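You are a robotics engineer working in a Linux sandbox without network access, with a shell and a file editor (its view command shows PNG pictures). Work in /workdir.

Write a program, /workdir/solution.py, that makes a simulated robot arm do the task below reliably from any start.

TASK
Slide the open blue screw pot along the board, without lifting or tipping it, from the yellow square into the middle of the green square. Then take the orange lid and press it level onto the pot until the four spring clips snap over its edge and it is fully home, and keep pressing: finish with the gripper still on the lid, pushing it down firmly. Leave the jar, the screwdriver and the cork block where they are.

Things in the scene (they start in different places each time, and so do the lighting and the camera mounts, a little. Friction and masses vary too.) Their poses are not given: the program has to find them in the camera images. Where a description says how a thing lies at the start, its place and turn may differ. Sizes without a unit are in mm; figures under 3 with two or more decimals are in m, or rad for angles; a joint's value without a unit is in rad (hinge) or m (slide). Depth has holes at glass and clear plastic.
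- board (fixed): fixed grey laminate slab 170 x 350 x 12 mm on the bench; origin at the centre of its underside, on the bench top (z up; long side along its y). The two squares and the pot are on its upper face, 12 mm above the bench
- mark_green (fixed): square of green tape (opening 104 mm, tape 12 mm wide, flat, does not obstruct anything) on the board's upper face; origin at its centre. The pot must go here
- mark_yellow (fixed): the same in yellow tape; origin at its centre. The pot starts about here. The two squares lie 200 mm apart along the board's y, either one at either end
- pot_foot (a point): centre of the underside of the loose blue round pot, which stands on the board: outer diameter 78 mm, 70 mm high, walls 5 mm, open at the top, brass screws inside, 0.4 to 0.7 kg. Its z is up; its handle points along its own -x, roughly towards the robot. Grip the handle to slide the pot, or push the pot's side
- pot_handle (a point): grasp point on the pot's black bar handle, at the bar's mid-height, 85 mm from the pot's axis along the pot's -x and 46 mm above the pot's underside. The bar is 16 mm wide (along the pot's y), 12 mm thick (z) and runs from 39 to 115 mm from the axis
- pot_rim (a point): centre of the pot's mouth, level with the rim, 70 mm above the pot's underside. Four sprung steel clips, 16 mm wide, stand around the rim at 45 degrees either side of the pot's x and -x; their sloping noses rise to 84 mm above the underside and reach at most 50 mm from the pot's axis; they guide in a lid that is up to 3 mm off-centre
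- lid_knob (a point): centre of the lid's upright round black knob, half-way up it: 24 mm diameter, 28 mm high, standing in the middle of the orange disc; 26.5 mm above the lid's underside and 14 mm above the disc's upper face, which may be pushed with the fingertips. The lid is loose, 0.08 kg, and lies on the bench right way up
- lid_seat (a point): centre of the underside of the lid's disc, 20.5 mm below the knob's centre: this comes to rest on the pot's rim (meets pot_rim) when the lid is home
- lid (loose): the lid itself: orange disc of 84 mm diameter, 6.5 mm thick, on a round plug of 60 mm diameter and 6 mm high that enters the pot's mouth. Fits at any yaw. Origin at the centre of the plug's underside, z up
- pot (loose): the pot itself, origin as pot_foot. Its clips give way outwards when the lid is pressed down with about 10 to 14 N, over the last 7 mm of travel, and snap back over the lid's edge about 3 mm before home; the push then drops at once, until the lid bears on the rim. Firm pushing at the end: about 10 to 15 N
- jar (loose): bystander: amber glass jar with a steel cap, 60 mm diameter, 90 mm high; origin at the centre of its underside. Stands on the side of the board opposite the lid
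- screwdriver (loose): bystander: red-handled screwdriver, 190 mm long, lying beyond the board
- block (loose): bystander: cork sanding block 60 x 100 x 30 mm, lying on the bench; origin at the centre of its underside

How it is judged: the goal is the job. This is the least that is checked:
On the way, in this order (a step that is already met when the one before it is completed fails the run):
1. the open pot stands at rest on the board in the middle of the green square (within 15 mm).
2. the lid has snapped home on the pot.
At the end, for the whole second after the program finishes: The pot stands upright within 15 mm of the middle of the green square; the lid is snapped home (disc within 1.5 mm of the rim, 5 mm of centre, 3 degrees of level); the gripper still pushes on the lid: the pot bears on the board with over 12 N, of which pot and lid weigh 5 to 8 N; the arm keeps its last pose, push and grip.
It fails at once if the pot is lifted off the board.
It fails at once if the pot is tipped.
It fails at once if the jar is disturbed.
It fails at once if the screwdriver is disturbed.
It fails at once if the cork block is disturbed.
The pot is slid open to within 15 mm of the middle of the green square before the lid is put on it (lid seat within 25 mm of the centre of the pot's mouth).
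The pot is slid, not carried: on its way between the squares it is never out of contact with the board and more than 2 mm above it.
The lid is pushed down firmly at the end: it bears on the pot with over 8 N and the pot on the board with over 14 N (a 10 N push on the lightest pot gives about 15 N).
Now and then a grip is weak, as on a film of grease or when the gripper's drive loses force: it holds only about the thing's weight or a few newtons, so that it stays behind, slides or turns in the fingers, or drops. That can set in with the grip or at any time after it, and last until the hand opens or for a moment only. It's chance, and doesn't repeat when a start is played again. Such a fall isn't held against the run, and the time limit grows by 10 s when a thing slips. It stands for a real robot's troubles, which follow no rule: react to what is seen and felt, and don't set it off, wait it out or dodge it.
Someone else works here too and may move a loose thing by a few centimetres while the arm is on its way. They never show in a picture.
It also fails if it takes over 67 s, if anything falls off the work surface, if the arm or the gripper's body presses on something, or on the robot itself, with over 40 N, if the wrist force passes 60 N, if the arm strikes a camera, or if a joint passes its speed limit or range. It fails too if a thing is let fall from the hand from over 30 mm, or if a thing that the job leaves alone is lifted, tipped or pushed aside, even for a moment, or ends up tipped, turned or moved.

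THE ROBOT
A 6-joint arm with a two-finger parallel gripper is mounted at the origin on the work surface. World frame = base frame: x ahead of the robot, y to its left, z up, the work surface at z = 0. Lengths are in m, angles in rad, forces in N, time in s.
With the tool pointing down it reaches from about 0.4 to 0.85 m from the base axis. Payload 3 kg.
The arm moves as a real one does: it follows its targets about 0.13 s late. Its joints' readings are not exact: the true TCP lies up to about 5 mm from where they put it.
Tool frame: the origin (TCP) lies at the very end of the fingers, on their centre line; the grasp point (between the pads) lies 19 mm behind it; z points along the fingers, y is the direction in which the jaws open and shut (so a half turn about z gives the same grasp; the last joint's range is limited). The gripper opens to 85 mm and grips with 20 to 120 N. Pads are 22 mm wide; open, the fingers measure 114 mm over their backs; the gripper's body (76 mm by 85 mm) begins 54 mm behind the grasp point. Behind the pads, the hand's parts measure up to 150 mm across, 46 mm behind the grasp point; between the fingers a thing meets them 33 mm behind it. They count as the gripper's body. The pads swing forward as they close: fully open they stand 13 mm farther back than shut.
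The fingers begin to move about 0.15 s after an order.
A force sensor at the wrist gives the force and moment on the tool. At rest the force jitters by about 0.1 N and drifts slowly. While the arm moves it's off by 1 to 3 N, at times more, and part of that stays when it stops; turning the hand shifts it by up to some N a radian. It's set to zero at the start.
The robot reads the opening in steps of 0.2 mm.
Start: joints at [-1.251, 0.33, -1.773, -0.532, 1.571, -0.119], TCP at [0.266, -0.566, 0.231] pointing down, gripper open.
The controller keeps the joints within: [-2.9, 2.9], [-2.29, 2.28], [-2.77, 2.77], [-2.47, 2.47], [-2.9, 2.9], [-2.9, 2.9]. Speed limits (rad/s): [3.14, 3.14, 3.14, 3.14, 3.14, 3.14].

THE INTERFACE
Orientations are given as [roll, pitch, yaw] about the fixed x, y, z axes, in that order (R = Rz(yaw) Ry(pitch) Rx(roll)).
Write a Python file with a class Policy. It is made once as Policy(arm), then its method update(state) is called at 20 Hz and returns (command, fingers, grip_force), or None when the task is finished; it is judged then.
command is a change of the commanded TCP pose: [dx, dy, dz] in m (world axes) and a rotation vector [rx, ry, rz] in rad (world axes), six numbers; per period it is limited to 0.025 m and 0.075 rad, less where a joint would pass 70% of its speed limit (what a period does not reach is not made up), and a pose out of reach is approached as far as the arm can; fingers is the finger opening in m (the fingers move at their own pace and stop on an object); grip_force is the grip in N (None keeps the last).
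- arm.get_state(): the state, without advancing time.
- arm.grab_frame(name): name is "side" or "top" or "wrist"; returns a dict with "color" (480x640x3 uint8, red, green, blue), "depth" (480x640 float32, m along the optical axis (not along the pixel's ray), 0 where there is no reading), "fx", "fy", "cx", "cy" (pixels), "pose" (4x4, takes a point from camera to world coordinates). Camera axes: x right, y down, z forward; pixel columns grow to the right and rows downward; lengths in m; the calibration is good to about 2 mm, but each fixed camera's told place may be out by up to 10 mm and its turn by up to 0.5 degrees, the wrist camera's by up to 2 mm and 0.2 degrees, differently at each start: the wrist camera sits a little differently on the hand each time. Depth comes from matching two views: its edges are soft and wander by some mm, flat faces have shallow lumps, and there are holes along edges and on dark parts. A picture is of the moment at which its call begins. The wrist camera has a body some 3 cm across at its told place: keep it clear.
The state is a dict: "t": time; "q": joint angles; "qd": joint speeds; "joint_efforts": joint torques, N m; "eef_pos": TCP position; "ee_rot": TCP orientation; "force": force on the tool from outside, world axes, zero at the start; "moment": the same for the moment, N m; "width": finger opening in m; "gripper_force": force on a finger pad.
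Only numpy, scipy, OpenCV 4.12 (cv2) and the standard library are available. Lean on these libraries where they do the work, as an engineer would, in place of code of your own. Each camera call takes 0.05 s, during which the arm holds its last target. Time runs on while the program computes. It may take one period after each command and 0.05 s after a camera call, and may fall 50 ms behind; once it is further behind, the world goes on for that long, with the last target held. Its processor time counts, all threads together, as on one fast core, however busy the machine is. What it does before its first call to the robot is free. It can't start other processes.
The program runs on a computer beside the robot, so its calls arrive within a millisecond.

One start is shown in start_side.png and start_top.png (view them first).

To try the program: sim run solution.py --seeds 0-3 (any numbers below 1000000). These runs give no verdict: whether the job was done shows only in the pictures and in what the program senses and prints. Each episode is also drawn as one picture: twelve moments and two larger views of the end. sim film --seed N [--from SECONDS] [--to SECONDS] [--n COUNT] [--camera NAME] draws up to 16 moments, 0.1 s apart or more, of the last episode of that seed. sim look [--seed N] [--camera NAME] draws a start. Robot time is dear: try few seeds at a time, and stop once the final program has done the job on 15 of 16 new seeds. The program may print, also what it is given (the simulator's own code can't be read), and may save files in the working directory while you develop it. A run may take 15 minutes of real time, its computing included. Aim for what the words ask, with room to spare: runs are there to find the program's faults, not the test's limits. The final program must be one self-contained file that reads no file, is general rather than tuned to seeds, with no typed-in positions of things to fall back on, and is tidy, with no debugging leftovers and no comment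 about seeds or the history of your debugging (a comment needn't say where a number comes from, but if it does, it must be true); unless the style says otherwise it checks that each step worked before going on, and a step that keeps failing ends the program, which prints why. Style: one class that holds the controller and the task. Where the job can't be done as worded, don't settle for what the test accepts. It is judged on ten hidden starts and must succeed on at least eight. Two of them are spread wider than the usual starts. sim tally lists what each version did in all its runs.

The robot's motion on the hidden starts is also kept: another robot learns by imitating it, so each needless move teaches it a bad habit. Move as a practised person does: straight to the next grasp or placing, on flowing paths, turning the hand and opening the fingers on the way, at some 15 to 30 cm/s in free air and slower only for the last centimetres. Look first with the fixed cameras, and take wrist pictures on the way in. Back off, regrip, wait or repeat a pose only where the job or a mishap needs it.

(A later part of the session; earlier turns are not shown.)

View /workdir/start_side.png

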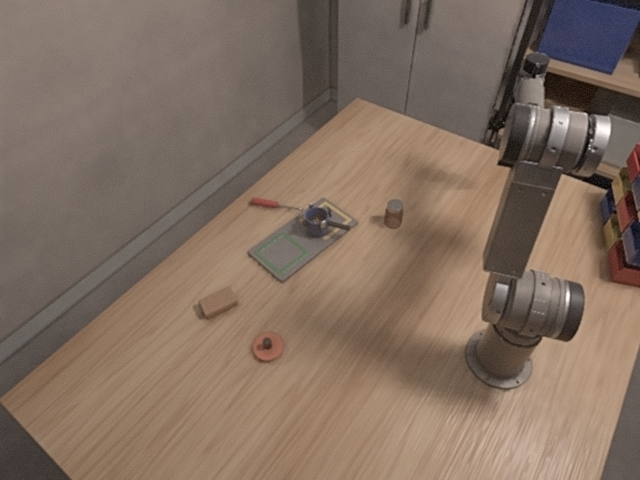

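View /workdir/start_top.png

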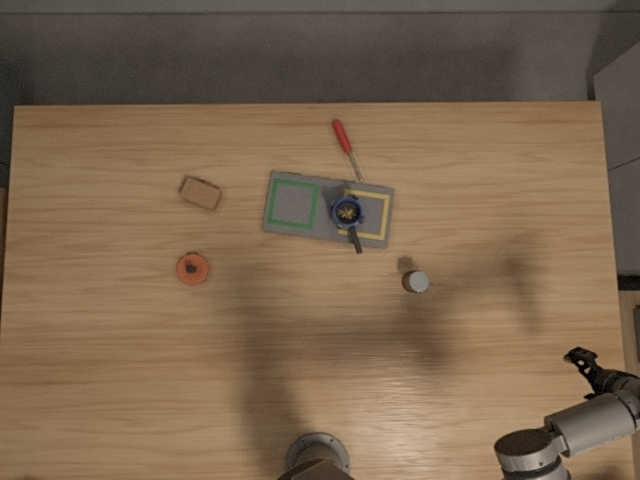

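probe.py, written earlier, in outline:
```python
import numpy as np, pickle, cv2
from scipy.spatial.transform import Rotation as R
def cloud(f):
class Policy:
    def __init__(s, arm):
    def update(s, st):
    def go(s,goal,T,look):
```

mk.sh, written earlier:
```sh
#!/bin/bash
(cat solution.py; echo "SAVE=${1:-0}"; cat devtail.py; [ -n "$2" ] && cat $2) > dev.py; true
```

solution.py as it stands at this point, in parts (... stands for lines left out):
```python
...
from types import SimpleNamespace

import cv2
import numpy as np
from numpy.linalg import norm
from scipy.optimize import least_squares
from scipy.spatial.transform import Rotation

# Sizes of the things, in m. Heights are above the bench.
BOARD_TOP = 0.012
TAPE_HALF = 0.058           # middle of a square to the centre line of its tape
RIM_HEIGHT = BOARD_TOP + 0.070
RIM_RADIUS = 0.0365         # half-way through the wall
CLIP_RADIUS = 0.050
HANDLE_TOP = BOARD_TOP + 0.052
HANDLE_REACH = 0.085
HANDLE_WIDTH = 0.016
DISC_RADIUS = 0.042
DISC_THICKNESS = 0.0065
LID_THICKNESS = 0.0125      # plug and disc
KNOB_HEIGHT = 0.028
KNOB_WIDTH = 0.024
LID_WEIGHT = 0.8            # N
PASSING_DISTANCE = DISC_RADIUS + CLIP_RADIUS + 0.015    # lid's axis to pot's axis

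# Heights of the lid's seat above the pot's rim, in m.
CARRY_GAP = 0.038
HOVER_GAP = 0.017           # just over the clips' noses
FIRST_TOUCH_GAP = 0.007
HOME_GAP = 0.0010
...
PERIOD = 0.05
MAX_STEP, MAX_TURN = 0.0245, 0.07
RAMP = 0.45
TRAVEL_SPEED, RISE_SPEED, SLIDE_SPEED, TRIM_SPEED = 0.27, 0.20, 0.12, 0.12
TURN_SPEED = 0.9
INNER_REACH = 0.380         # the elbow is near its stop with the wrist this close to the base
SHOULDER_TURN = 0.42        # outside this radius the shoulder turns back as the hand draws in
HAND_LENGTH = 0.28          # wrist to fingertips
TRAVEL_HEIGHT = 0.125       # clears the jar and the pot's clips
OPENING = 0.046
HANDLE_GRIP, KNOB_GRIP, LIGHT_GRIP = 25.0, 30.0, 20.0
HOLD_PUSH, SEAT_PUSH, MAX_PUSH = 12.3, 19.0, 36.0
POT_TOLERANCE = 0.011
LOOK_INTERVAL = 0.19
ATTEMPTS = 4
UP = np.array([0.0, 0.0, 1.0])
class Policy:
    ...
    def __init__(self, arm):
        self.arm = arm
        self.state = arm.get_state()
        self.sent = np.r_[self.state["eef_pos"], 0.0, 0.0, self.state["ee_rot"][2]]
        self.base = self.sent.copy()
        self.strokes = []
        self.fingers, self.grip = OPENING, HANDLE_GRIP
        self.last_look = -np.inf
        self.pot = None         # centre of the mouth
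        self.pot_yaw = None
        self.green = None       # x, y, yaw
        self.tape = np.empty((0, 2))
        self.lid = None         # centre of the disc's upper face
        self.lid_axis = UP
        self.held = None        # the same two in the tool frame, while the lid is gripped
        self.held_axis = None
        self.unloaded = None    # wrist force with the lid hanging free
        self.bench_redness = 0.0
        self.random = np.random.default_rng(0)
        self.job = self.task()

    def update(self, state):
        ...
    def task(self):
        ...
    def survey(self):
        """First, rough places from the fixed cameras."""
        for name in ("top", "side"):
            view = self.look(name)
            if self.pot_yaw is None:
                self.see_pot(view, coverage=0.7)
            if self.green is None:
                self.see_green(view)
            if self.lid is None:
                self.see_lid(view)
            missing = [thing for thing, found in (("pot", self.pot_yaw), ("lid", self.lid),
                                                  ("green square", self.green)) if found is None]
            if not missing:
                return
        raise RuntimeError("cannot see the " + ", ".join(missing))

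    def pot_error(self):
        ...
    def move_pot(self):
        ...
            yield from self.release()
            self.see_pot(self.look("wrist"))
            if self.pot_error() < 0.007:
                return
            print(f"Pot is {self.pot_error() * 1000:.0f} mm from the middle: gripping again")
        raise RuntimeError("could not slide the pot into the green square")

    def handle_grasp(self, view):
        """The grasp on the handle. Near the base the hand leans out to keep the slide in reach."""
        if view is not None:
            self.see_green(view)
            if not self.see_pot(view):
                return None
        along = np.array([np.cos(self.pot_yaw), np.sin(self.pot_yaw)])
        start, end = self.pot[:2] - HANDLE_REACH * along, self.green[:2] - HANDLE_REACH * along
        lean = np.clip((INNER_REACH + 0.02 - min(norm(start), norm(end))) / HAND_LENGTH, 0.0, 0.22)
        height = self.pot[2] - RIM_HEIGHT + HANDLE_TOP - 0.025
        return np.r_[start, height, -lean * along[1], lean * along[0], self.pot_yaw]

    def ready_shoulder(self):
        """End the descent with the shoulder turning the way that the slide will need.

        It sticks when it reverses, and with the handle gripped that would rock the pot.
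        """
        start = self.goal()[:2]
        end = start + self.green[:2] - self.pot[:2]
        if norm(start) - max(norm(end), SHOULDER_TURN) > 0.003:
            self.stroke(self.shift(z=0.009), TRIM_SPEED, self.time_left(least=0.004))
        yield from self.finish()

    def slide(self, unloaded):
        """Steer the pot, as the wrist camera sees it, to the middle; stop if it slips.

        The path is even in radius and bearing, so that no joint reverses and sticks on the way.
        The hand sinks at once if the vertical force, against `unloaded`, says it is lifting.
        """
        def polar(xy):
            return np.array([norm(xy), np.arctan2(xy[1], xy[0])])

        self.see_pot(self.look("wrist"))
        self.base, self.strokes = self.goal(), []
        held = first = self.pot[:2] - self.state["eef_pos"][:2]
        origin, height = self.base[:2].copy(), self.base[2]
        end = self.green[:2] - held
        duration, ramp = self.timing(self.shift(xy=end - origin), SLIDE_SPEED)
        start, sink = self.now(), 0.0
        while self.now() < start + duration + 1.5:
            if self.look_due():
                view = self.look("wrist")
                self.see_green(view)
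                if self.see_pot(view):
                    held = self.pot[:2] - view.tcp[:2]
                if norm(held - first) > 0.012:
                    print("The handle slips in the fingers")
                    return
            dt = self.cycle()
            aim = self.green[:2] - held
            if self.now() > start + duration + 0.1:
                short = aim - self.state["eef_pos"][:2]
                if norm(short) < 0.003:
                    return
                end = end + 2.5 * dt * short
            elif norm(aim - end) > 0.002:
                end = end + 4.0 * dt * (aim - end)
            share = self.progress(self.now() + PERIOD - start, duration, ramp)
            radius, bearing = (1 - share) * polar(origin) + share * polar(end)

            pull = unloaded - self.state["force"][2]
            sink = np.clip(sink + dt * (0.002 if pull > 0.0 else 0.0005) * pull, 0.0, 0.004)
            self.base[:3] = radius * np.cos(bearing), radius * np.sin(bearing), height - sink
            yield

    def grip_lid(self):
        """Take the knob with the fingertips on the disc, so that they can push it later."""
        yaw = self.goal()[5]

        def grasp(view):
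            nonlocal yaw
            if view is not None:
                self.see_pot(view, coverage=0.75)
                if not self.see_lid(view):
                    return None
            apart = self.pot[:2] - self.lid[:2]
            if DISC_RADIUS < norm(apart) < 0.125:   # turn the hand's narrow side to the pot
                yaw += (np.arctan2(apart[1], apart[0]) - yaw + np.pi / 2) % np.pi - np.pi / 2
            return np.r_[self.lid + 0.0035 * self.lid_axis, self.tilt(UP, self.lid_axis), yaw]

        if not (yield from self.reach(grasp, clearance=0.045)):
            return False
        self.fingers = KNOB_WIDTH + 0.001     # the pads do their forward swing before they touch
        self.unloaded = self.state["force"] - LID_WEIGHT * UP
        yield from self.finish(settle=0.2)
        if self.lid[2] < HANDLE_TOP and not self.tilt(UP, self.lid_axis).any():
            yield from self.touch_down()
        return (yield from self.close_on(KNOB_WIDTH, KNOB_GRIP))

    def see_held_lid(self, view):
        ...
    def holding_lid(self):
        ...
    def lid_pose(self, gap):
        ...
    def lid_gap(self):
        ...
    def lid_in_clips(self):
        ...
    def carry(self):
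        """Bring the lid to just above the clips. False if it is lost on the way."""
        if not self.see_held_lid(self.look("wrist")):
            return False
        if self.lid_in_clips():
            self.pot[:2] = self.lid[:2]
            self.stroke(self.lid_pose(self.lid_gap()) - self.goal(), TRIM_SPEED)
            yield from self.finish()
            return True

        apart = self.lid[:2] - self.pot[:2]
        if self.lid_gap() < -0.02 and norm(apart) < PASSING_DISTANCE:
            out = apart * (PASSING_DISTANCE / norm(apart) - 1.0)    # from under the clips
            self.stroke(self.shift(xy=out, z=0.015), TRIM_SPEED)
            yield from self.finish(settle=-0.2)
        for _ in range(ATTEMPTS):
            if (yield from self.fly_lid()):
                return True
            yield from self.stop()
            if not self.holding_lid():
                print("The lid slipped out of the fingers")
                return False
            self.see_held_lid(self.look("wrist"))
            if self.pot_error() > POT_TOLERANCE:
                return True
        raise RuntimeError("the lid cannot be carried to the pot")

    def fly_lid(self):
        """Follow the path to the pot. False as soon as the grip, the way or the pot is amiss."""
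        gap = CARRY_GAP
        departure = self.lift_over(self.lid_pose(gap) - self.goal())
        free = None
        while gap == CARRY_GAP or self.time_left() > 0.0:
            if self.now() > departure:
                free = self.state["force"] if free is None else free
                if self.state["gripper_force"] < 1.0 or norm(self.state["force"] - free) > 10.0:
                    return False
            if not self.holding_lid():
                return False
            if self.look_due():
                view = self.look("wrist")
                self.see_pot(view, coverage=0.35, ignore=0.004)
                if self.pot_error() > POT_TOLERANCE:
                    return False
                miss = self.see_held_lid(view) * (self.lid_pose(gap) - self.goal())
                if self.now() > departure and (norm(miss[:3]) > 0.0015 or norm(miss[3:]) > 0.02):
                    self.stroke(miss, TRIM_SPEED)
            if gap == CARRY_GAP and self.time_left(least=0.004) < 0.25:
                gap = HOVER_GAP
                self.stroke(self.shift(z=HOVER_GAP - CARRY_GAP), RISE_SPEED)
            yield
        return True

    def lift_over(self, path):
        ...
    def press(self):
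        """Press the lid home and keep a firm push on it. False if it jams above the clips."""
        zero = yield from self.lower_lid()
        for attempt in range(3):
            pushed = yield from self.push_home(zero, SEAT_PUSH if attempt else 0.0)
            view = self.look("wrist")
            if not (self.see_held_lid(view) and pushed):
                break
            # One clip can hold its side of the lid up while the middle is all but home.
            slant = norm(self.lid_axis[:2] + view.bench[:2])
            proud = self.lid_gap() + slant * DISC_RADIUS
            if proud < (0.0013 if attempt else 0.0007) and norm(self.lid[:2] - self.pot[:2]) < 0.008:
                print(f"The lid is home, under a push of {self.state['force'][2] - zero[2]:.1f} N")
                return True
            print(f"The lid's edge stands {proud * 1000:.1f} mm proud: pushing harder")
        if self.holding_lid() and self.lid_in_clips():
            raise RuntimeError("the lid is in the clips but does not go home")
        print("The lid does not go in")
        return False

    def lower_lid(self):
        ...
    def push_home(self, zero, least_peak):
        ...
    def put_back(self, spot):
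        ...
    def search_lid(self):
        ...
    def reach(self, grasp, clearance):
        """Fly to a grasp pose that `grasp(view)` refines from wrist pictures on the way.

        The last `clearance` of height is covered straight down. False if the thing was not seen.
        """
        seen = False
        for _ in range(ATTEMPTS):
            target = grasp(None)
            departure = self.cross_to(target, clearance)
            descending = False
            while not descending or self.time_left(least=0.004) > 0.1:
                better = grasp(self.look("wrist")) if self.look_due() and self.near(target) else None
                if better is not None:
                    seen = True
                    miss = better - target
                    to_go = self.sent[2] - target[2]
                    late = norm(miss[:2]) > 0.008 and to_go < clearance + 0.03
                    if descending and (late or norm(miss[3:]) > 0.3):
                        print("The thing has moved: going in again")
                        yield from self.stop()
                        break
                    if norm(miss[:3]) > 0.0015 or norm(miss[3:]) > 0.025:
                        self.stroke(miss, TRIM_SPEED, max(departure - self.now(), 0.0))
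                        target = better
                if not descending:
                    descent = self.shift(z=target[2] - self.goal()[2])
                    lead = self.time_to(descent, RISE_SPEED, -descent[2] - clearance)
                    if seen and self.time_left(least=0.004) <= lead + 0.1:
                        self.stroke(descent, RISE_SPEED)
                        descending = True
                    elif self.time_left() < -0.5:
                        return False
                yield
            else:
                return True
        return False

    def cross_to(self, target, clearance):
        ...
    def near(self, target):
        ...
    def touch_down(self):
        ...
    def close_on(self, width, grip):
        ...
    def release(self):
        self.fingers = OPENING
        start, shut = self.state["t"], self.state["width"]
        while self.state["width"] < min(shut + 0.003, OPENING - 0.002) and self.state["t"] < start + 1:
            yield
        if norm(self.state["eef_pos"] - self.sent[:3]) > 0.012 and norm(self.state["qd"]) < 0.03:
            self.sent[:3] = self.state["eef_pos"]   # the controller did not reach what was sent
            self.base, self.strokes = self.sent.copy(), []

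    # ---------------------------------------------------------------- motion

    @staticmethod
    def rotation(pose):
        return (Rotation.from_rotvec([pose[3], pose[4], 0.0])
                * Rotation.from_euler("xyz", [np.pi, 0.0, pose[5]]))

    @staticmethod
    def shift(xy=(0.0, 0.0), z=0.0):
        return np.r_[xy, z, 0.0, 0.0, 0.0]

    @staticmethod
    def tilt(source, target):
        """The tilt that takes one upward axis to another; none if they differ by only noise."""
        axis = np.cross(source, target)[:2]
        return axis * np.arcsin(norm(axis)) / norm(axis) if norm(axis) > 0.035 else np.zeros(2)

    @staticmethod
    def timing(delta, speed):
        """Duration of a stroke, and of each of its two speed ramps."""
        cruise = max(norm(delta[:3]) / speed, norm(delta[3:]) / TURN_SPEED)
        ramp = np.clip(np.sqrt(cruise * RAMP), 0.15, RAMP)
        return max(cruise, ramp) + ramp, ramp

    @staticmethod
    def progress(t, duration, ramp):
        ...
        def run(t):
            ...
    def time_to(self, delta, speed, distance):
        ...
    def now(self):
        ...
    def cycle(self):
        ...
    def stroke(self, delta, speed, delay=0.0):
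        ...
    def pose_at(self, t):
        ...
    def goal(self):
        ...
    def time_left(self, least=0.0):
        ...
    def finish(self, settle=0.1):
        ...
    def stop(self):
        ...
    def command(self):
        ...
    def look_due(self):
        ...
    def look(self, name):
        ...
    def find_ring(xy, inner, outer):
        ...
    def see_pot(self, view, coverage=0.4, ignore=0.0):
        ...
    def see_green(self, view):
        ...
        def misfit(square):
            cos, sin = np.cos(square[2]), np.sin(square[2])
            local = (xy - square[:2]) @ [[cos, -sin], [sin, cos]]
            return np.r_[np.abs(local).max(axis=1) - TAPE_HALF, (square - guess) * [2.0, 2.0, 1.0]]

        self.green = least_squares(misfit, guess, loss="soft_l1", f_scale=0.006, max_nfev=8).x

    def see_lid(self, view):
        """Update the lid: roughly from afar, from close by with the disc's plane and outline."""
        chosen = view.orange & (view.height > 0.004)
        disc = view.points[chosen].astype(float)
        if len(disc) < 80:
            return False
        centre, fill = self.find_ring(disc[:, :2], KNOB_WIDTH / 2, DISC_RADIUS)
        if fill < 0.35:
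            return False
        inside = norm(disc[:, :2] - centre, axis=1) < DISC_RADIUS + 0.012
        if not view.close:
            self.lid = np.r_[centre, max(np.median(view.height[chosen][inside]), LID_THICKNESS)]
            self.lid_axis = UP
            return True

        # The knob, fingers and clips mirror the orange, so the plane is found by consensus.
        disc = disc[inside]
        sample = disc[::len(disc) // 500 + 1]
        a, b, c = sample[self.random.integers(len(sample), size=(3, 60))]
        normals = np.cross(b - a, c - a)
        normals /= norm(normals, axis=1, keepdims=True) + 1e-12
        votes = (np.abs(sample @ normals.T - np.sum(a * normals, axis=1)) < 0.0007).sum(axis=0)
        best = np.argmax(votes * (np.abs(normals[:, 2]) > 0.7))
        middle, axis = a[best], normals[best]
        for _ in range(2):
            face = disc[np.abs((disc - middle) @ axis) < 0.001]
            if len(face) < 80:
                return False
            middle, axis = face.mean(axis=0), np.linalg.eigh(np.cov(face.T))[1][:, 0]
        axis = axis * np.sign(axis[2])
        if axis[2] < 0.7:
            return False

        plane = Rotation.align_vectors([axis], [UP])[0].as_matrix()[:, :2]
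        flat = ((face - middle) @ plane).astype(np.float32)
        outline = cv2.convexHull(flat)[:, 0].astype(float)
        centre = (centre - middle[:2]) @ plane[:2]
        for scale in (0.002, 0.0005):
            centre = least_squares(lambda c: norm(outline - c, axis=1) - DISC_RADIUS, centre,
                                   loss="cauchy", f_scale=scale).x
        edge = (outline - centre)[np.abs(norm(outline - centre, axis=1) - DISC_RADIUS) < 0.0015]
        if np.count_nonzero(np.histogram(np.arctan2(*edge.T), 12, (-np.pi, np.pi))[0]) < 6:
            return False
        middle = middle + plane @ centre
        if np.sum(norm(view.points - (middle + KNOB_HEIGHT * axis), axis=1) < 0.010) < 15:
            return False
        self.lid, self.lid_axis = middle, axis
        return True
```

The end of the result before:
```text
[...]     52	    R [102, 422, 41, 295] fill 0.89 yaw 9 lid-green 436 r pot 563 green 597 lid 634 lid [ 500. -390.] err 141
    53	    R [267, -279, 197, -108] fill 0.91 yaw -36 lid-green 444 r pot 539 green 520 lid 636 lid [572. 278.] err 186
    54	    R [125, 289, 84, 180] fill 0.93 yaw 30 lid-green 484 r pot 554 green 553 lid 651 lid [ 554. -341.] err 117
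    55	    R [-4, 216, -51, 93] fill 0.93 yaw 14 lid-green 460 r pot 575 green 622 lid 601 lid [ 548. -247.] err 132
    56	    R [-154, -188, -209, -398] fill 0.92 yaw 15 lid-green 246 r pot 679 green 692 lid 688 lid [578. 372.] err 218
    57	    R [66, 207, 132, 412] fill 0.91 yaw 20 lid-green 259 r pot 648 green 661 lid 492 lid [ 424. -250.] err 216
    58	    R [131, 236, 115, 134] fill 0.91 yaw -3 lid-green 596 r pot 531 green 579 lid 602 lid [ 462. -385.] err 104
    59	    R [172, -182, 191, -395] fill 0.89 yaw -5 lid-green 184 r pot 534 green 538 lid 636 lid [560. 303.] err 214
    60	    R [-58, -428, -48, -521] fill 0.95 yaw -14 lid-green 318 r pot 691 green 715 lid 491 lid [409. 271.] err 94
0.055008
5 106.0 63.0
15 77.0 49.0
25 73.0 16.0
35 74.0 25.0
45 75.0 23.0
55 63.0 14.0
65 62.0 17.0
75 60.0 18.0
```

```bash
cd /workdir; ./mk.sh 1; sim run dev.py --seeds 54 | grep -v -e printed: | sed 's/peaks (.*limit)//'; python3 - <<'E'
import pickle,glob,numpy as np,cv2
from probe import cloud
from scipy.spatial.transform import Rotation as R
fs=[pickle.load(open(f,'rb')) for f in sorted(glob.glob('data/run*_*.pkl'))]
fs=[f for f in fs if f['name']=='wrist']
for f in (fs[0],[f for f in fs if 'slide' in f['ph']][2]):
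    d=f['depth']; ok=(cv2.dilate(d,np.ones((5,5)))-cv2.erode(np.where(d>0,d,9).astype('f4'),np.ones((5,5)))<.006)&(d>0)&(f['color'].max(-1)<70)
    P=cloud(f)[ok];st=f['st']
    l=(P-st['eef_pos'])@R.from_euler('xyz',st['ee_rot']).as_matrix()
    print(st['width'])
    for z in range(5,90,8):
        m=(abs(-l[:,2]*1e3-z)<4)&(abs(l[:,0])<.03)
        if m.sum(): print(' ',z,np.round(np.percentile(abs(l[m,1]),99.5)*1e3),np.round(np.percentile(l[m,0],99)*1e3))
E
cp pics/$(ls -t pics | head -1) a.png
```

View /workdir/a.png

```text
seed 54: ran (17.25 s)
  : {'wrist_N': 16.34, 'joint_speed': 0.29}; upsets: ['lid was moved 30 mm at 8.0 s']
    The lid is home, under a push of 12.8 N
    tag 6196 reach@0.0 finish@3.5 close_on@3.6 slide@4.1 release@5.8 reach@6.0 finish@9.1 touch_down@9.3 close_on@9.7 fly_lid@10.0 lower_lid@12.9 push_home@13.5 @14.8 cpu max 0.069
    slide dz -0.7 0.0 Fz 3.4 8.3 rim 81.8 82.1 poterr 2.2 lid-green 2.9 endF [12.1 12.1 12.1 12.1] lat [-0.6  0.5]
seed 54 drawn, picture: /workdir/pics/film_148_54.png
1 run
0.046031
  5 30.0 12.0
  13 36.0 12.0
  21 37.0 12.0
  29 37.0 12.0
  37 30.0 12.0
  45 50.0 14.0
  53 56.0 14.0
  61 57.0 16.0
  69 57.0 18.0
  77 59.0 18.0
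  85 26.0 19.0
0.015471
  5 21.0 8.0
  13 21.0 12.0
  21 22.0 29.0
  29 22.0 28.0
  37 22.0 13.0
  45 37.0 15.0
  53 44.0 14.0
  61 49.0 17.0
  69 51.0 18.0
  77 54.0 18.0
  85 21.0 19.0
```

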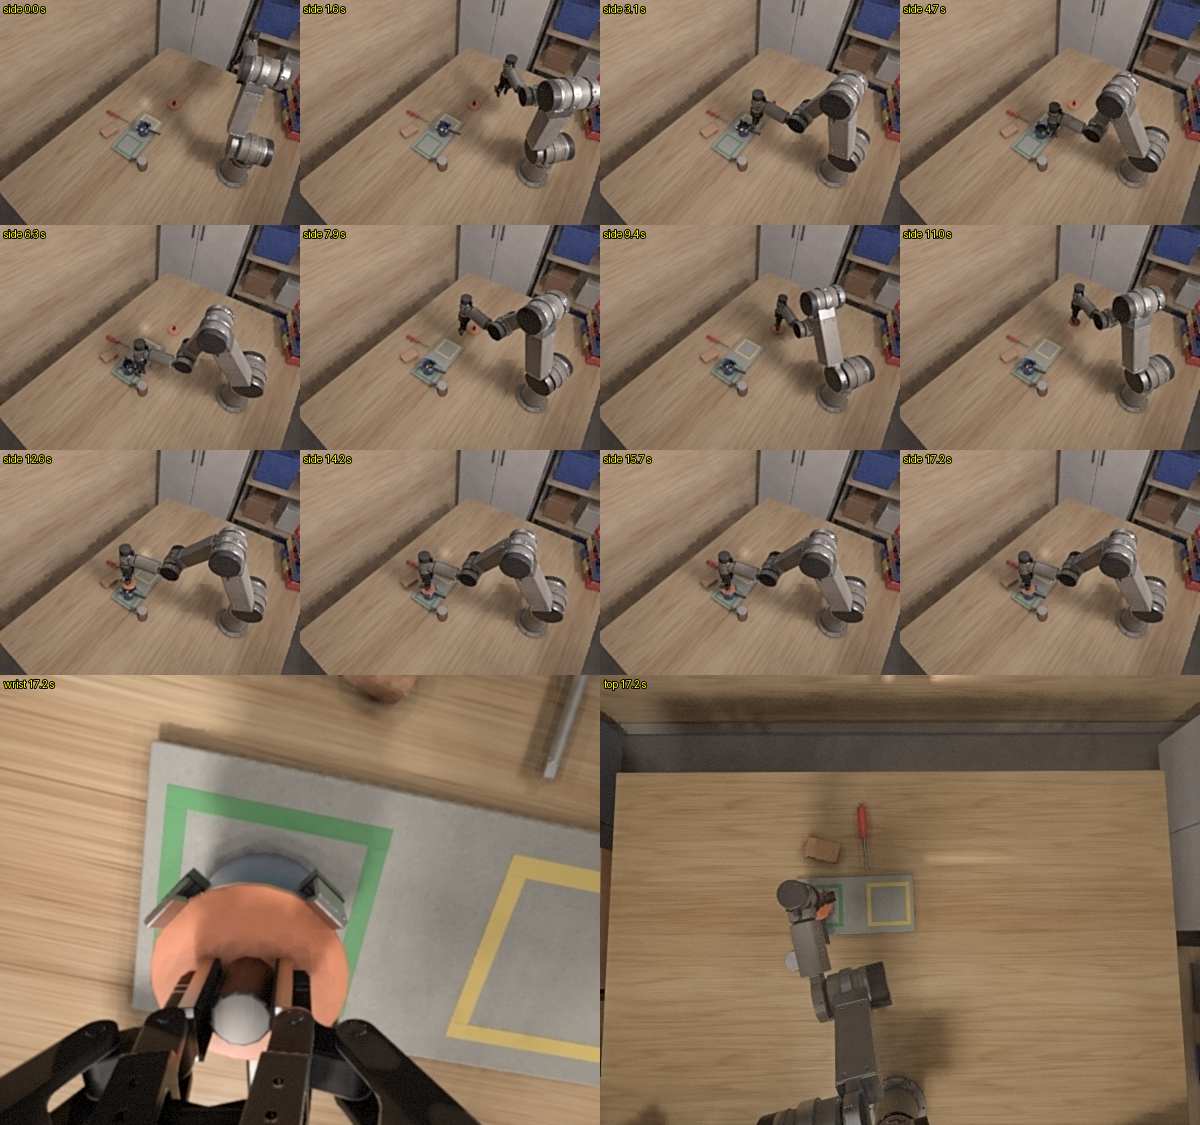

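```bash
cd /workdir; python3 - <<'E'
s=open('solution.py').read()
def rep(a,b):
    global s
    assert s.count(a)==1,a
    s=s.replace(a,b)
a=s.index("    def handle_grasp("); b=s.index("    def grip_lid(")
s=s[:a]+'''    def handle_grasp(self, view):
        """The grasp on the handle. Near the base the hand leans out to keep the slide in reach."""
        if view is not None:
            self.see_green(view)
            if not self.see_pot(view):
                return None
        start, end, _ = self.plan_slide()
        lean = np.clip((INNER_REACH + 0.02 - min(norm(start), norm(end))) / HAND_LENGTH, 0.0, 0.22)
        height = self.pot[2] - RIM_HEIGHT + HANDLE_TOP - 0.025
        return np.r_[start, height, self.turned([0.0, lean], self.pot_yaw), self.pot_yaw]

    def plan_slide(self):
        """Where the hand starts and ends, and the least turn that keeps it clear of the jar."""
        start = self.pot[:2] - self.turned([HANDLE_REACH, 0.0], self.pot_yaw)
        plans = []
        for turn in sorted(0.1 * np.arange(-8, 9), key=abs):
            end = self.green[:2] - self.turned([HANDLE_REACH, 0.0], self.pot_yaw + turn)
            room = [self.jar_room(self.arc(start, end, share), self.pot_yaw + share * turn)
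                    for share in np.linspace(0.0, 1.0, 9)]
            if min(room) > min(JAR_MARGIN, room[0] - 0.002):
                return start, end, turn
            plans.append((min(room), end, turn))
        return start, *max(plans, key=lambda plan: plan[0])[1:]

    def jar_room(self, xy, yaw):
        """Distance to the jar from the open hand at the handle, or from the handle's end."""
        if self.jar is None:
            return 1.0
        local = self.turned(self.green[:2] + self.jar - xy, -yaw)
        return norm(np.maximum(np.abs(local) - HAND_HALF_SIZE, 0.0)) - JAR_RADIUS

    def ready_shoulder(self):
        """End the descent with the shoulder turning the way that the slide will need.

        It sticks when it reverses, and with the handle gripped that would rock the pot.
        """
        start, end, _ = self.plan_slide()
        if norm(start) - max(norm(end), SHOULDER_TURN) > 0.003:
            self.stroke(self.shift(z=0.009), TRIM_SPEED, self.time_left(least=0.004))
        yield from self.finish()

    def slide(self, unloaded):
        """Steer the pot, as the wrist camera sees it, to the middle; stop if it slips.

        The hand sinks at once if the vertical force, against `unloaded`, says it is lifting.
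        """
        self.see_pot(self.look("wrist"))
        origin = self.goal()
        self.base, self.strokes = origin.copy(), []
        turn = self.plan_slide()[2]
        held = first = self.turned(self.pot[:2] - self.state["eef_pos"][:2], -origin[5])
        end = self.green[:2] - self.turned(held, origin[5] + turn)
        duration, ramp = self.timing(np.r_[end - origin[:2], 0.0, 0.0, 0.0, 2 * turn], SLIDE_SPEED)
        start, sink = self.now(), 0.0
        while self.now() < start + duration + 1.5:
            if self.look_due():
                view = self.look("wrist")
                self.see_green(view)
                if self.see_pot(view):
                    held = self.turned(self.pot[:2] - view.tcp[:2], -self.state["ee_rot"][2])
                if norm(held - first) > 0.012:
                    print("The handle slips in the fingers")
                    return
            dt = self.cycle()
            aim = self.green[:2] - self.turned(held, origin[5] + turn)
            if self.now() > start + duration + 0.1:
                short = aim - self.state["eef_pos"][:2]
                if norm(short) < 0.003:
                    return
                end = end + 2.5 * dt * short
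            elif norm(aim - end) > 0.002:
                end = end + 4.0 * dt * (aim - end)
            pull = unloaded - self.state["force"][2]
            sink = np.clip(sink + dt * (0.002 if pull > 0.0 else 0.0005) * pull, 0.0, 0.004)
            share = self.progress(self.now() + PERIOD - start, duration, ramp)
            self.base = np.r_[self.arc(origin[:2], end, share), origin[2] - sink,
                              self.turned(origin[3:5], share * turn), origin[5] + share * turn]
            yield

'''+s[b:]
rep('''    @staticmethod
    def tilt(''','''    @staticmethod
    def turned(xy, angle):
        cos, sin = np.cos(angle), np.sin(angle)
        return np.asarray(xy) @ [[cos, sin], [-sin, cos]]

    @staticmethod
    def arc(start, end, share):
        """A point on the path that is even in radius and bearing, along which no joint reverses."""
        radius = (1 - share) * norm(start) + share * norm(end)
        bearing = (1 - share) * np.arctan2(start[1], start[0]) + share * np.arctan2(end[1], end[0])
        return radius * np.array([np.cos(bearing), np.sin(bearing)])

    @staticmethod
    def tilt(''')
rep('''            cos, sin = np.cos(square[2]), np.sin(square[2])
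            local = (xy - square[:2]) @ [[cos, -sin], [sin, cos]]
''','''            local = self.turned(xy - square[:2], -square[2])
''')
rep('''            if not missing:
                return
''','''            if not missing:
                self.see_jar(view)
                return
''')
rep('''    def see_lid(self, view):''','''    def see_jar(self, view):
        """Find the jar by its cap. Its place is kept from the green square, to share its error."""
        xy = view.points[np.abs(view.height - JAR_HEIGHT) < 0.012, :2].astype(float)
        xy = xy[norm(xy - self.pot[:2], axis=1) > CLIP_RADIUS + 0.02]
        if len(xy) > 50:
            centre, fill = self.find_ring(xy, 0.0, JAR_RADIUS - 0.002)
            if fill > 0.5:
                self.jar = centre - self.green[:2]

    def see_lid(self, view):''')
rep("        self.tape = np.empty","        self.jar = None         # x, y from the green square's middle\n        self.tape = np.empty")
rep("LID_WEIGHT = 0.8 ","JAR_RADIUS, JAR_HEIGHT = 0.030, 0.090\nLID_WEIGHT = 0.8 ")
rep("TRAVEL_HEIGHT = 0.125 ","HAND_HALF_SIZE = (0.030, 0.058)     # along and across the handle, up to the jar's height\nJAR_MARGIN = 0.022\nTRAVEL_HEIGHT = 0.125 ")
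rep("Its place is kept from the green square, to share its error.","It is placed from the green square, which later views refine.")
open('solution.py','w').write(s)
E
cat > t5.py <<'E'

_Q=Policy
class Policy(_Q):
    def slide(s,u):
        print('turn',s.plan_slide()[2]); yield from _Q.slide(s,u); print('room %.0f'%(1e3*s.jar_room(s.goal()[:2],s.goal()[5])))
E
rm data/run*; ./mk.sh 0 t5.py; sim run dev.py --seeds 54,8,43,36,52 | grep -v -e printed: -e drawn | sed 's/peaks (.*limit)//'
```

```text
seed 54: ran (17.05 s)
  : {'wrist_N': 15.37, 'joint_speed': 0.29}; upsets: ['lid was moved 30 mm at 7.9 s']
    turn 0.2
    room 27
    The lid is home, under a push of 12.9 N
    tag 6196 reach@0.0 finish@3.5 close_on@3.6 slide@4.1 release@5.7 reach@6.0 finish@8.8 touch_down@9.2 close_on@9.5 fly_lid@9.8 lower_lid@12.7 push_home@13.3 @14.7 cpu max 0.064
    slide dz -0.7 0.0 Fz 3.4 7.8 rim 81.8 82.1 poterr 1.3 lid-green 1.4 endF [12.  12.1 12.1 12.2] lat [-0.7  0.7]
seed 8: ran (18.4 s)
  : {'wrist_N': 15.59, 'joint_speed': 0.21}; upsets: ['lid was moved 16 mm at 8.9 s']
    turn 0.0
    room 34
    The lid is home, under a push of 12.6 N
    tag 2410 reach@0.0 finish@3.6 close_on@3.8 slide@4.2 release@6.4 reach@6.7 finish@9.8 touch_down@10.3 close_on@10.9 fly_lid@11.2 lower_lid@14.0 push_home@14.6 @16.0 cpu max 0.061
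    slide dz -1.5 0.0 Fz -0.4 8.9 rim 81.7 82.3 poterr 1.0 lid-green 0.7 endF [12.  12.1 12.2 12.1] lat [-0.8 -1.1]
seed 43: ran (18.05 s)
  : {'wrist_N': 12.61, 'joint_speed': 0.27}
    turn 0.0
    room 46
    The lid is home, under a push of 12.8 N
    tag 3951 reach@0.0 finish@3.5 close_on@3.7 slide@4.2 release@7.0 reach@7.2 finish@10.1 touch_down@10.3 close_on@10.8 fly_lid@11.1 lower_lid@13.7 push_home@14.2 @15.7 cpu max 0.064
    slide dz -0.8 0.0 Fz 1.1 8.8 rim 81.8 82.2 poterr 2.7 lid-green 3.0 endF [12.1 12.1 12.2 12.2] lat [-5.   1.1]
seed 36: ran (16.05 s)
  : {'wrist_N': 20.18, 'joint_speed': 0.33}
    turn 0.0
    room 179
    The lid is home, under a push of 13.7 N
    tag 2490 reach@0.0 finish@3.1 close_on@3.2 slide@3.7 release@5.3 reach@5.5 finish@8.3 touch_down@8.6 close_on@9.0 fly_lid@9.3 lower_lid@11.7 push_home@12.2 @13.7 cpu max 0.060
    slide dz -0.3 0.0 Fz 3.6 7.7 rim 81.9 82.0 poterr 2.2 lid-green 2.4 endF [13.1 13.2 13.2 13.3] lat [-3.1  1.5]
seed 52: ran (17.45 s)
  : {'wrist_N': 15.83, 'joint_speed': 0.36}
    turn 0.0
    room 145
    The lid is home, under a push of 13.9 N
    tag 8519 reach@0.0 finish@3.3 close_on@3.8 slide@4.2 release@6.6 reach@6.8 finish@9.6 touch_down@9.9 close_on@10.1 fly_lid@10.4 lower_lid@13.2 push_home@13.8 @15.1 cpu max 0.064
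    slide dz -1.1 0.0 Fz -1.1 13.1 rim 82.1 82.5 poterr 2.3 lid-green 2.2 endF [13.1 13.6 13.6 13.5] lat [-3.5  1.5]
5 run
```

```bash
cd /workdir; python3 - <<'E'
s=open('solution.py').read()
def rep(a,b):
    global s
    assert s.count(a)==1,a
    s=s.replace(a,b)
rep('''        free = None
        while gap''','''        setting_out = None
        while gap''')
rep('''                free = self.state["force"] if free is None else free
                if self.state["gripper_force"] < 1.0 or norm(self.state["force"] - free) > 10.0:
                    return False
''','''                setting_out = setting_out or self.state
                slack = self.state["gripper_force"] < 0.04 * setting_out["gripper_force"]
                if slack or norm(self.state["force"] - setting_out["force"]) > 10.0:
                    return False
''')
rep('''        while self.state["width"] < min(shut + 0.003, OPENING - 0.002) and self.state["t"] < start + 1:
''','''        free = min(shut + 0.003, OPENING - 0.002)
        while self.state["width"] < free and self.state["t"] < start + 1.0:
''')
rep('''                better = grasp(self.look("wrist")) if self.look_due() and self.near(target) else None
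''','''                looking = self.look_due() and self.near(target)
                better = grasp(self.look("wrist")) if looking else None
''')
rep('''            if proud < (0.0013 if attempt else 0.0007) and norm(self.lid[:2] - self.pot[:2]) < 0.008:
''','''            centred = norm(self.lid[:2] - self.pot[:2]) < 0.008
            if centred and proud < (0.0013 if attempt else 0.0007):
''')
rep('''        """Bring the lid to just above the clips. False if it is lost on the way."""''','''        """Bring the lid to just above the clips, unless the pot has moved. False if it is lost."""''')
rep("# Sizes of the things, in m. Heights","# Sizes of the things, in m, and the lid's weight, in N. Heights")
rep("LID_WEIGHT = 0.8            # N","LID_WEIGHT = 0.8")
open('solution.py','w').write(s)
E
awk 'length>100' solution.py
cat > t6.py <<'E'

_Q=Policy
class Policy(_Q):
    def update(s,st):
        r=_Q.update(s,st)
        if s.stack.endswith('slide') and not getattr(s,'over',0): s.over=st['t']
        if r is not None and s.stack.endswith('slide') and s.over+.4<st['t']<s.over+2.2: r=(r[0],.021,r[2])
        return r
E
./mk.sh 0 t6.py; sim run dev.py --seeds 14,23 | grep -v -e printed: -e drawn | sed 's/peaks (.*limit)//'; python3 - <<'E'
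import pickle,numpy as np
np.set_printoptions(linewidth=200)
L,E=pickle.load(open('data/run2410.log','rb'))
t=np.array([s['t'] for _,s,_ in L]);p=np.array([s['eef_pos'] for _,s,_ in L])
T=np.arange(0,16,.1);P=np.c_[[np.interp(T,t,p[:,i]) for i in range(3)]].T
print((np.linalg.norm(np.diff(P,axis=0),axis=1)*1000).round().astype(int))
E
sed -n 335,480p solution.py
```

```text
seed 14: ran (18.9 s)
  : {'wrist_N': 14.58, 'joint_speed': 0.42}
    The handle slips in the fingers
    Pot is 108 mm from the middle: gripping again
    The lid is home, under a push of 14.5 N
    tag 5118 reach@0.0 finish@2.6 close_on@3.1 slide@3.6 release@4.6 reach@4.8 finish@6.2 close_on@6.5 slide@6.9 release@8.7 reach@8.9 finish@11.6 touch_down@11.8 close_on@12.1 fly_lid@12.3 lower_lid@14.7 push_home@15.2 @16.5 cpu max 0.073
    slide dz -10.7 0.0 Fz -1.6 10.9 rim 81.6 83.3 poterr 0.1 lid-green 0.6 endF [13.8 14.4 14.  13.9] lat [-3.6  0.5]
seed 23: ran (21.05 s)
  : {'wrist_N': 13.67, 'joint_speed': 0.26}; upsets: ['lid was moved 27 mm at 11.7 s']
    The handle slips in the fingers
    Pot is 166 mm from the middle: gripping again
    The lid is home, under a push of 13.5 N
    tag 8112 reach@0.0 finish@3.9 close_on@4.5 slide@4.9 release@5.7 reach@6.0 finish@7.3 close_on@7.8 slide@8.3 release@10.3 reach@10.6 finish@13.1 touch_down@13.4 close_on@14.1 fly_lid@14.3 lower_lid@16.7 push_home@17.2 @18.6 cpu max 0.084
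    slide dz -1.8 0.1 Fz -2.7 10.4 rim 81.7 82.2 poterr 1.1 lid-green 1.4 endF [12.9 13.  12.9 12.9] lat [-7.9  3. ]
2 run
[ 0  0  2 10 18 24 26 27 27 27 27 27 27 27 27 27 27 27 27 27 27 25 26 26 27 27 27 27 25 21 17 15 16 17 15 10  5  2  1  1  0  0  0  0  1  4  7 11 11 12 12 12 12 12 12 12 12 12 12 12 10  6  3  1  0  0
  0  0  1  1 11 13 20 17 15 16 25 23 28 25 30 28 28 27 27 26 23 28 25 28 23 23 21 24 21 21 17 14  8  3  2  1  0  0  0  1  1  1  1  1  0  0  0  0  0  2 13 15 21 19 25 23 29 26 30 25 29 25 29 25 29 25
 29 25 28 23 18 12 10  6  3  2  3  3  3  2  2  1  1  1  0  0  2  2  0  0  0  0  0]
                self.stroke(self.shift(z=HOVER_GAP - CARRY_GAP), RISE_SPEED)
            yield
        return True

    def lift_over(self, path):
        """Plan a lift and a crossing that clears the clips; returns when the crossing begins."""
        rise = self.shift(z=path[2])
        across = path - rise
        free = norm(across[:2]) - PASSING_DISTANCE
        delay = max(self.time_to(rise, RISE_SPEED, 0.03),
                    self.time_to(rise, RISE_SPEED, path[2] - 0.008)
                    - self.time_to(across, TRAVEL_SPEED, free))
        self.stroke(rise, RISE_SPEED)
        self.stroke(across, TRAVEL_SPEED, delay)
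        return self.now() + delay

    def press(self):
        """Press the lid home and keep a firm push on it. False if it jams above the clips."""
        zero = yield from self.lower_lid()
        for attempt in range(3):
            pushed = yield from self.push_home(zero, SEAT_PUSH if attempt else 0.0)
            view = self.look("wrist")
            if not (self.see_held_lid(view) and pushed):
                break
            # One clip can hold its side of the lid up while the middle is all but home.
            slant = norm(self.lid_axis[:2] + view.bench[:2])
            proud = self.lid_gap() + slant * DISC_RADIUS
            centred = norm(self.lid[:2] - self.pot[:2]) < 0.008
            if centred and proud < (0.0013 if attempt else 0.0007):
                print(f"The lid is home, under a push of {self.state['force'][2] - zero[2]:.1f} N")
                return True
            print(f"The lid's edge stands {proud * 1000:.1f} mm proud: pushing harder")
        if self.holding_lid() and self.lid_in_clips():
            raise RuntimeError("the lid is in the clips but does not go home")
        print("The lid does not go in")
        return False

    def lower_lid(self):
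        """Lower the lid, centred, to just over its first touch. Returns the unloaded force."""
        unloaded = [self.unloaded] * 3
        deadline = self.now() + 3.0
        while self.lid_gap() > FIRST_TOUCH_GAP + 0.002 and self.now() < deadline:
            if not self.holding_lid() or self.state["force"][2] > np.median(unloaded, 0)[2] + 4.0:
                break
            unloaded.append(self.state["force"])
            if self.look_due():
                self.see_held_lid(self.look("wrist"))
            miss = self.lid_pose(0.0)[:2] - self.state["eef_pos"][:2]
            if self.time_left() < -0.2:
                self.base[:2] += 2.5 * self.cycle() * miss
            self.base[2] -= self.cycle() * (0.022 if norm(miss) < 0.0025 else 0.005)
            yield
        return np.median(unloaded[-7:], axis=0)

    def push_home(self, zero, least_peak):
        """Push until the lid is down and the force has reached `least_peak`, then hold it steady.

        Home is told by height, as the force also drops when only some of the clips snap. The
        arm's friction keeps whatever force is reached, so the final one is neared slowly.
        """
        peak, steady = 0.0, 0
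        deadline = self.now() + 9.0
        while steady < 5:
            if self.look_due() and self.lid_gap() > HOME_GAP:
                self.see_held_lid(self.look("wrist"))
            force, gap = self.state["force"] - zero, self.lid_gap()
            push = force[2]
            peak = max(peak, push)
            if self.now() > deadline or not self.holding_lid():
                return False
            if gap < HOME_GAP and peak >= least_peak:
                firm = HOLD_PUSH - 1.0 < push < HOLD_PUSH + 3.5
                steady = steady + 1 if firm else 0
                speed = 0.0 if firm else np.clip(0.0006 * (HOLD_PUSH - push), -0.0015, 0.003)
            elif push > MAX_PUSH:
                return False
            else:
                speed = 0.009 if gap > 0.005 else 0.005 if gap > HOME_GAP else 0.003
                self.base[:2] += 0.0006 * self.cycle() * np.clip(force[:2], -5.0, 5.0)
                if push > HOLD_PUSH + 5.0:
                    self.grip = LIGHT_GRIP      # lets a tilted lid level itself in the fingers
            self.base[2] -= speed * self.cycle()
            yield
        return True

    def put_back(self, spot):
        """Set the lid down where it was taken from."""
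        if not self.holding_lid():
            return
        self.lift_over(np.r_[spot[:2], self.lid_pose(CARRY_GAP)[2], spot[3:]] - self.goal())
        lowered = spot[2] + max(self.held[2], 0.0) + 0.003
        self.stroke(self.shift(z=lowered - self.goal()[2]), RISE_SPEED, self.time_left() - RAMP / 2)
        yield from self.finish()
        yield from self.touch_down()

    def search_lid(self):
        """Find a lid that was lost: from where the hand is, and failing that from higher up."""
        for height in (None, 0.16, 0.26):
            if height is not None:
                self.stroke(self.shift(z=max(height - self.goal()[2], 0.0)), RISE_SPEED)
                yield from self.finish()
            for name in ("wrist", "top", "side"):
                if self.see_lid(self.look(name)):
                    return
                yield
        raise RuntimeError("cannot find the lid lying knob up")

    # ---------------------------------------------------------------- skills

    def reach(self, grasp, clearance):
        """Fly to a grasp pose that `grasp(view)` refines from wrist pictures on the way.

        The last `clearance` of height is covered straight down. False if the thing was not seen.
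        """
        seen = False
        for _ in range(ATTEMPTS):
            target = grasp(None)
            departure = self.cross_to(target, clearance)
            descending = False
            while not descending or self.time_left(least=0.004) > 0.1:
                looking = self.look_due() and self.near(target)
                better = grasp(self.look("wrist")) if looking else None
                if better is not None:
                    seen = True
                    miss = better - target
                    to_go = self.sent[2] - target[2]
                    late = norm(miss[:2]) > 0.008 and to_go < clearance + 0.03
                    if descending and (late or norm(miss[3:]) > 0.3):
                        print("The thing has moved: going in again")
                        yield from self.stop()
                        break
                    if norm(miss[:3]) > 0.0015 or norm(miss[3:]) > 0.025:
                        self.stroke(miss, TRIM_SPEED, max(departure - self.now(), 0.0))
                        target = better
                if not descending:
                    descent = self.shift(z=target[2] - self.goal()[2])
                    lead = self.time_to(descent, RISE_SPEED, -descent[2] - clearance)
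                    if seen and self.time_left(least=0.004) <= lead + 0.1:
                        self.stroke(descent, RISE_SPEED)
                        descending = True
                    elif self.time_left() < -0.5:
                        return False
                yield
            else:
                return True
        return False
```

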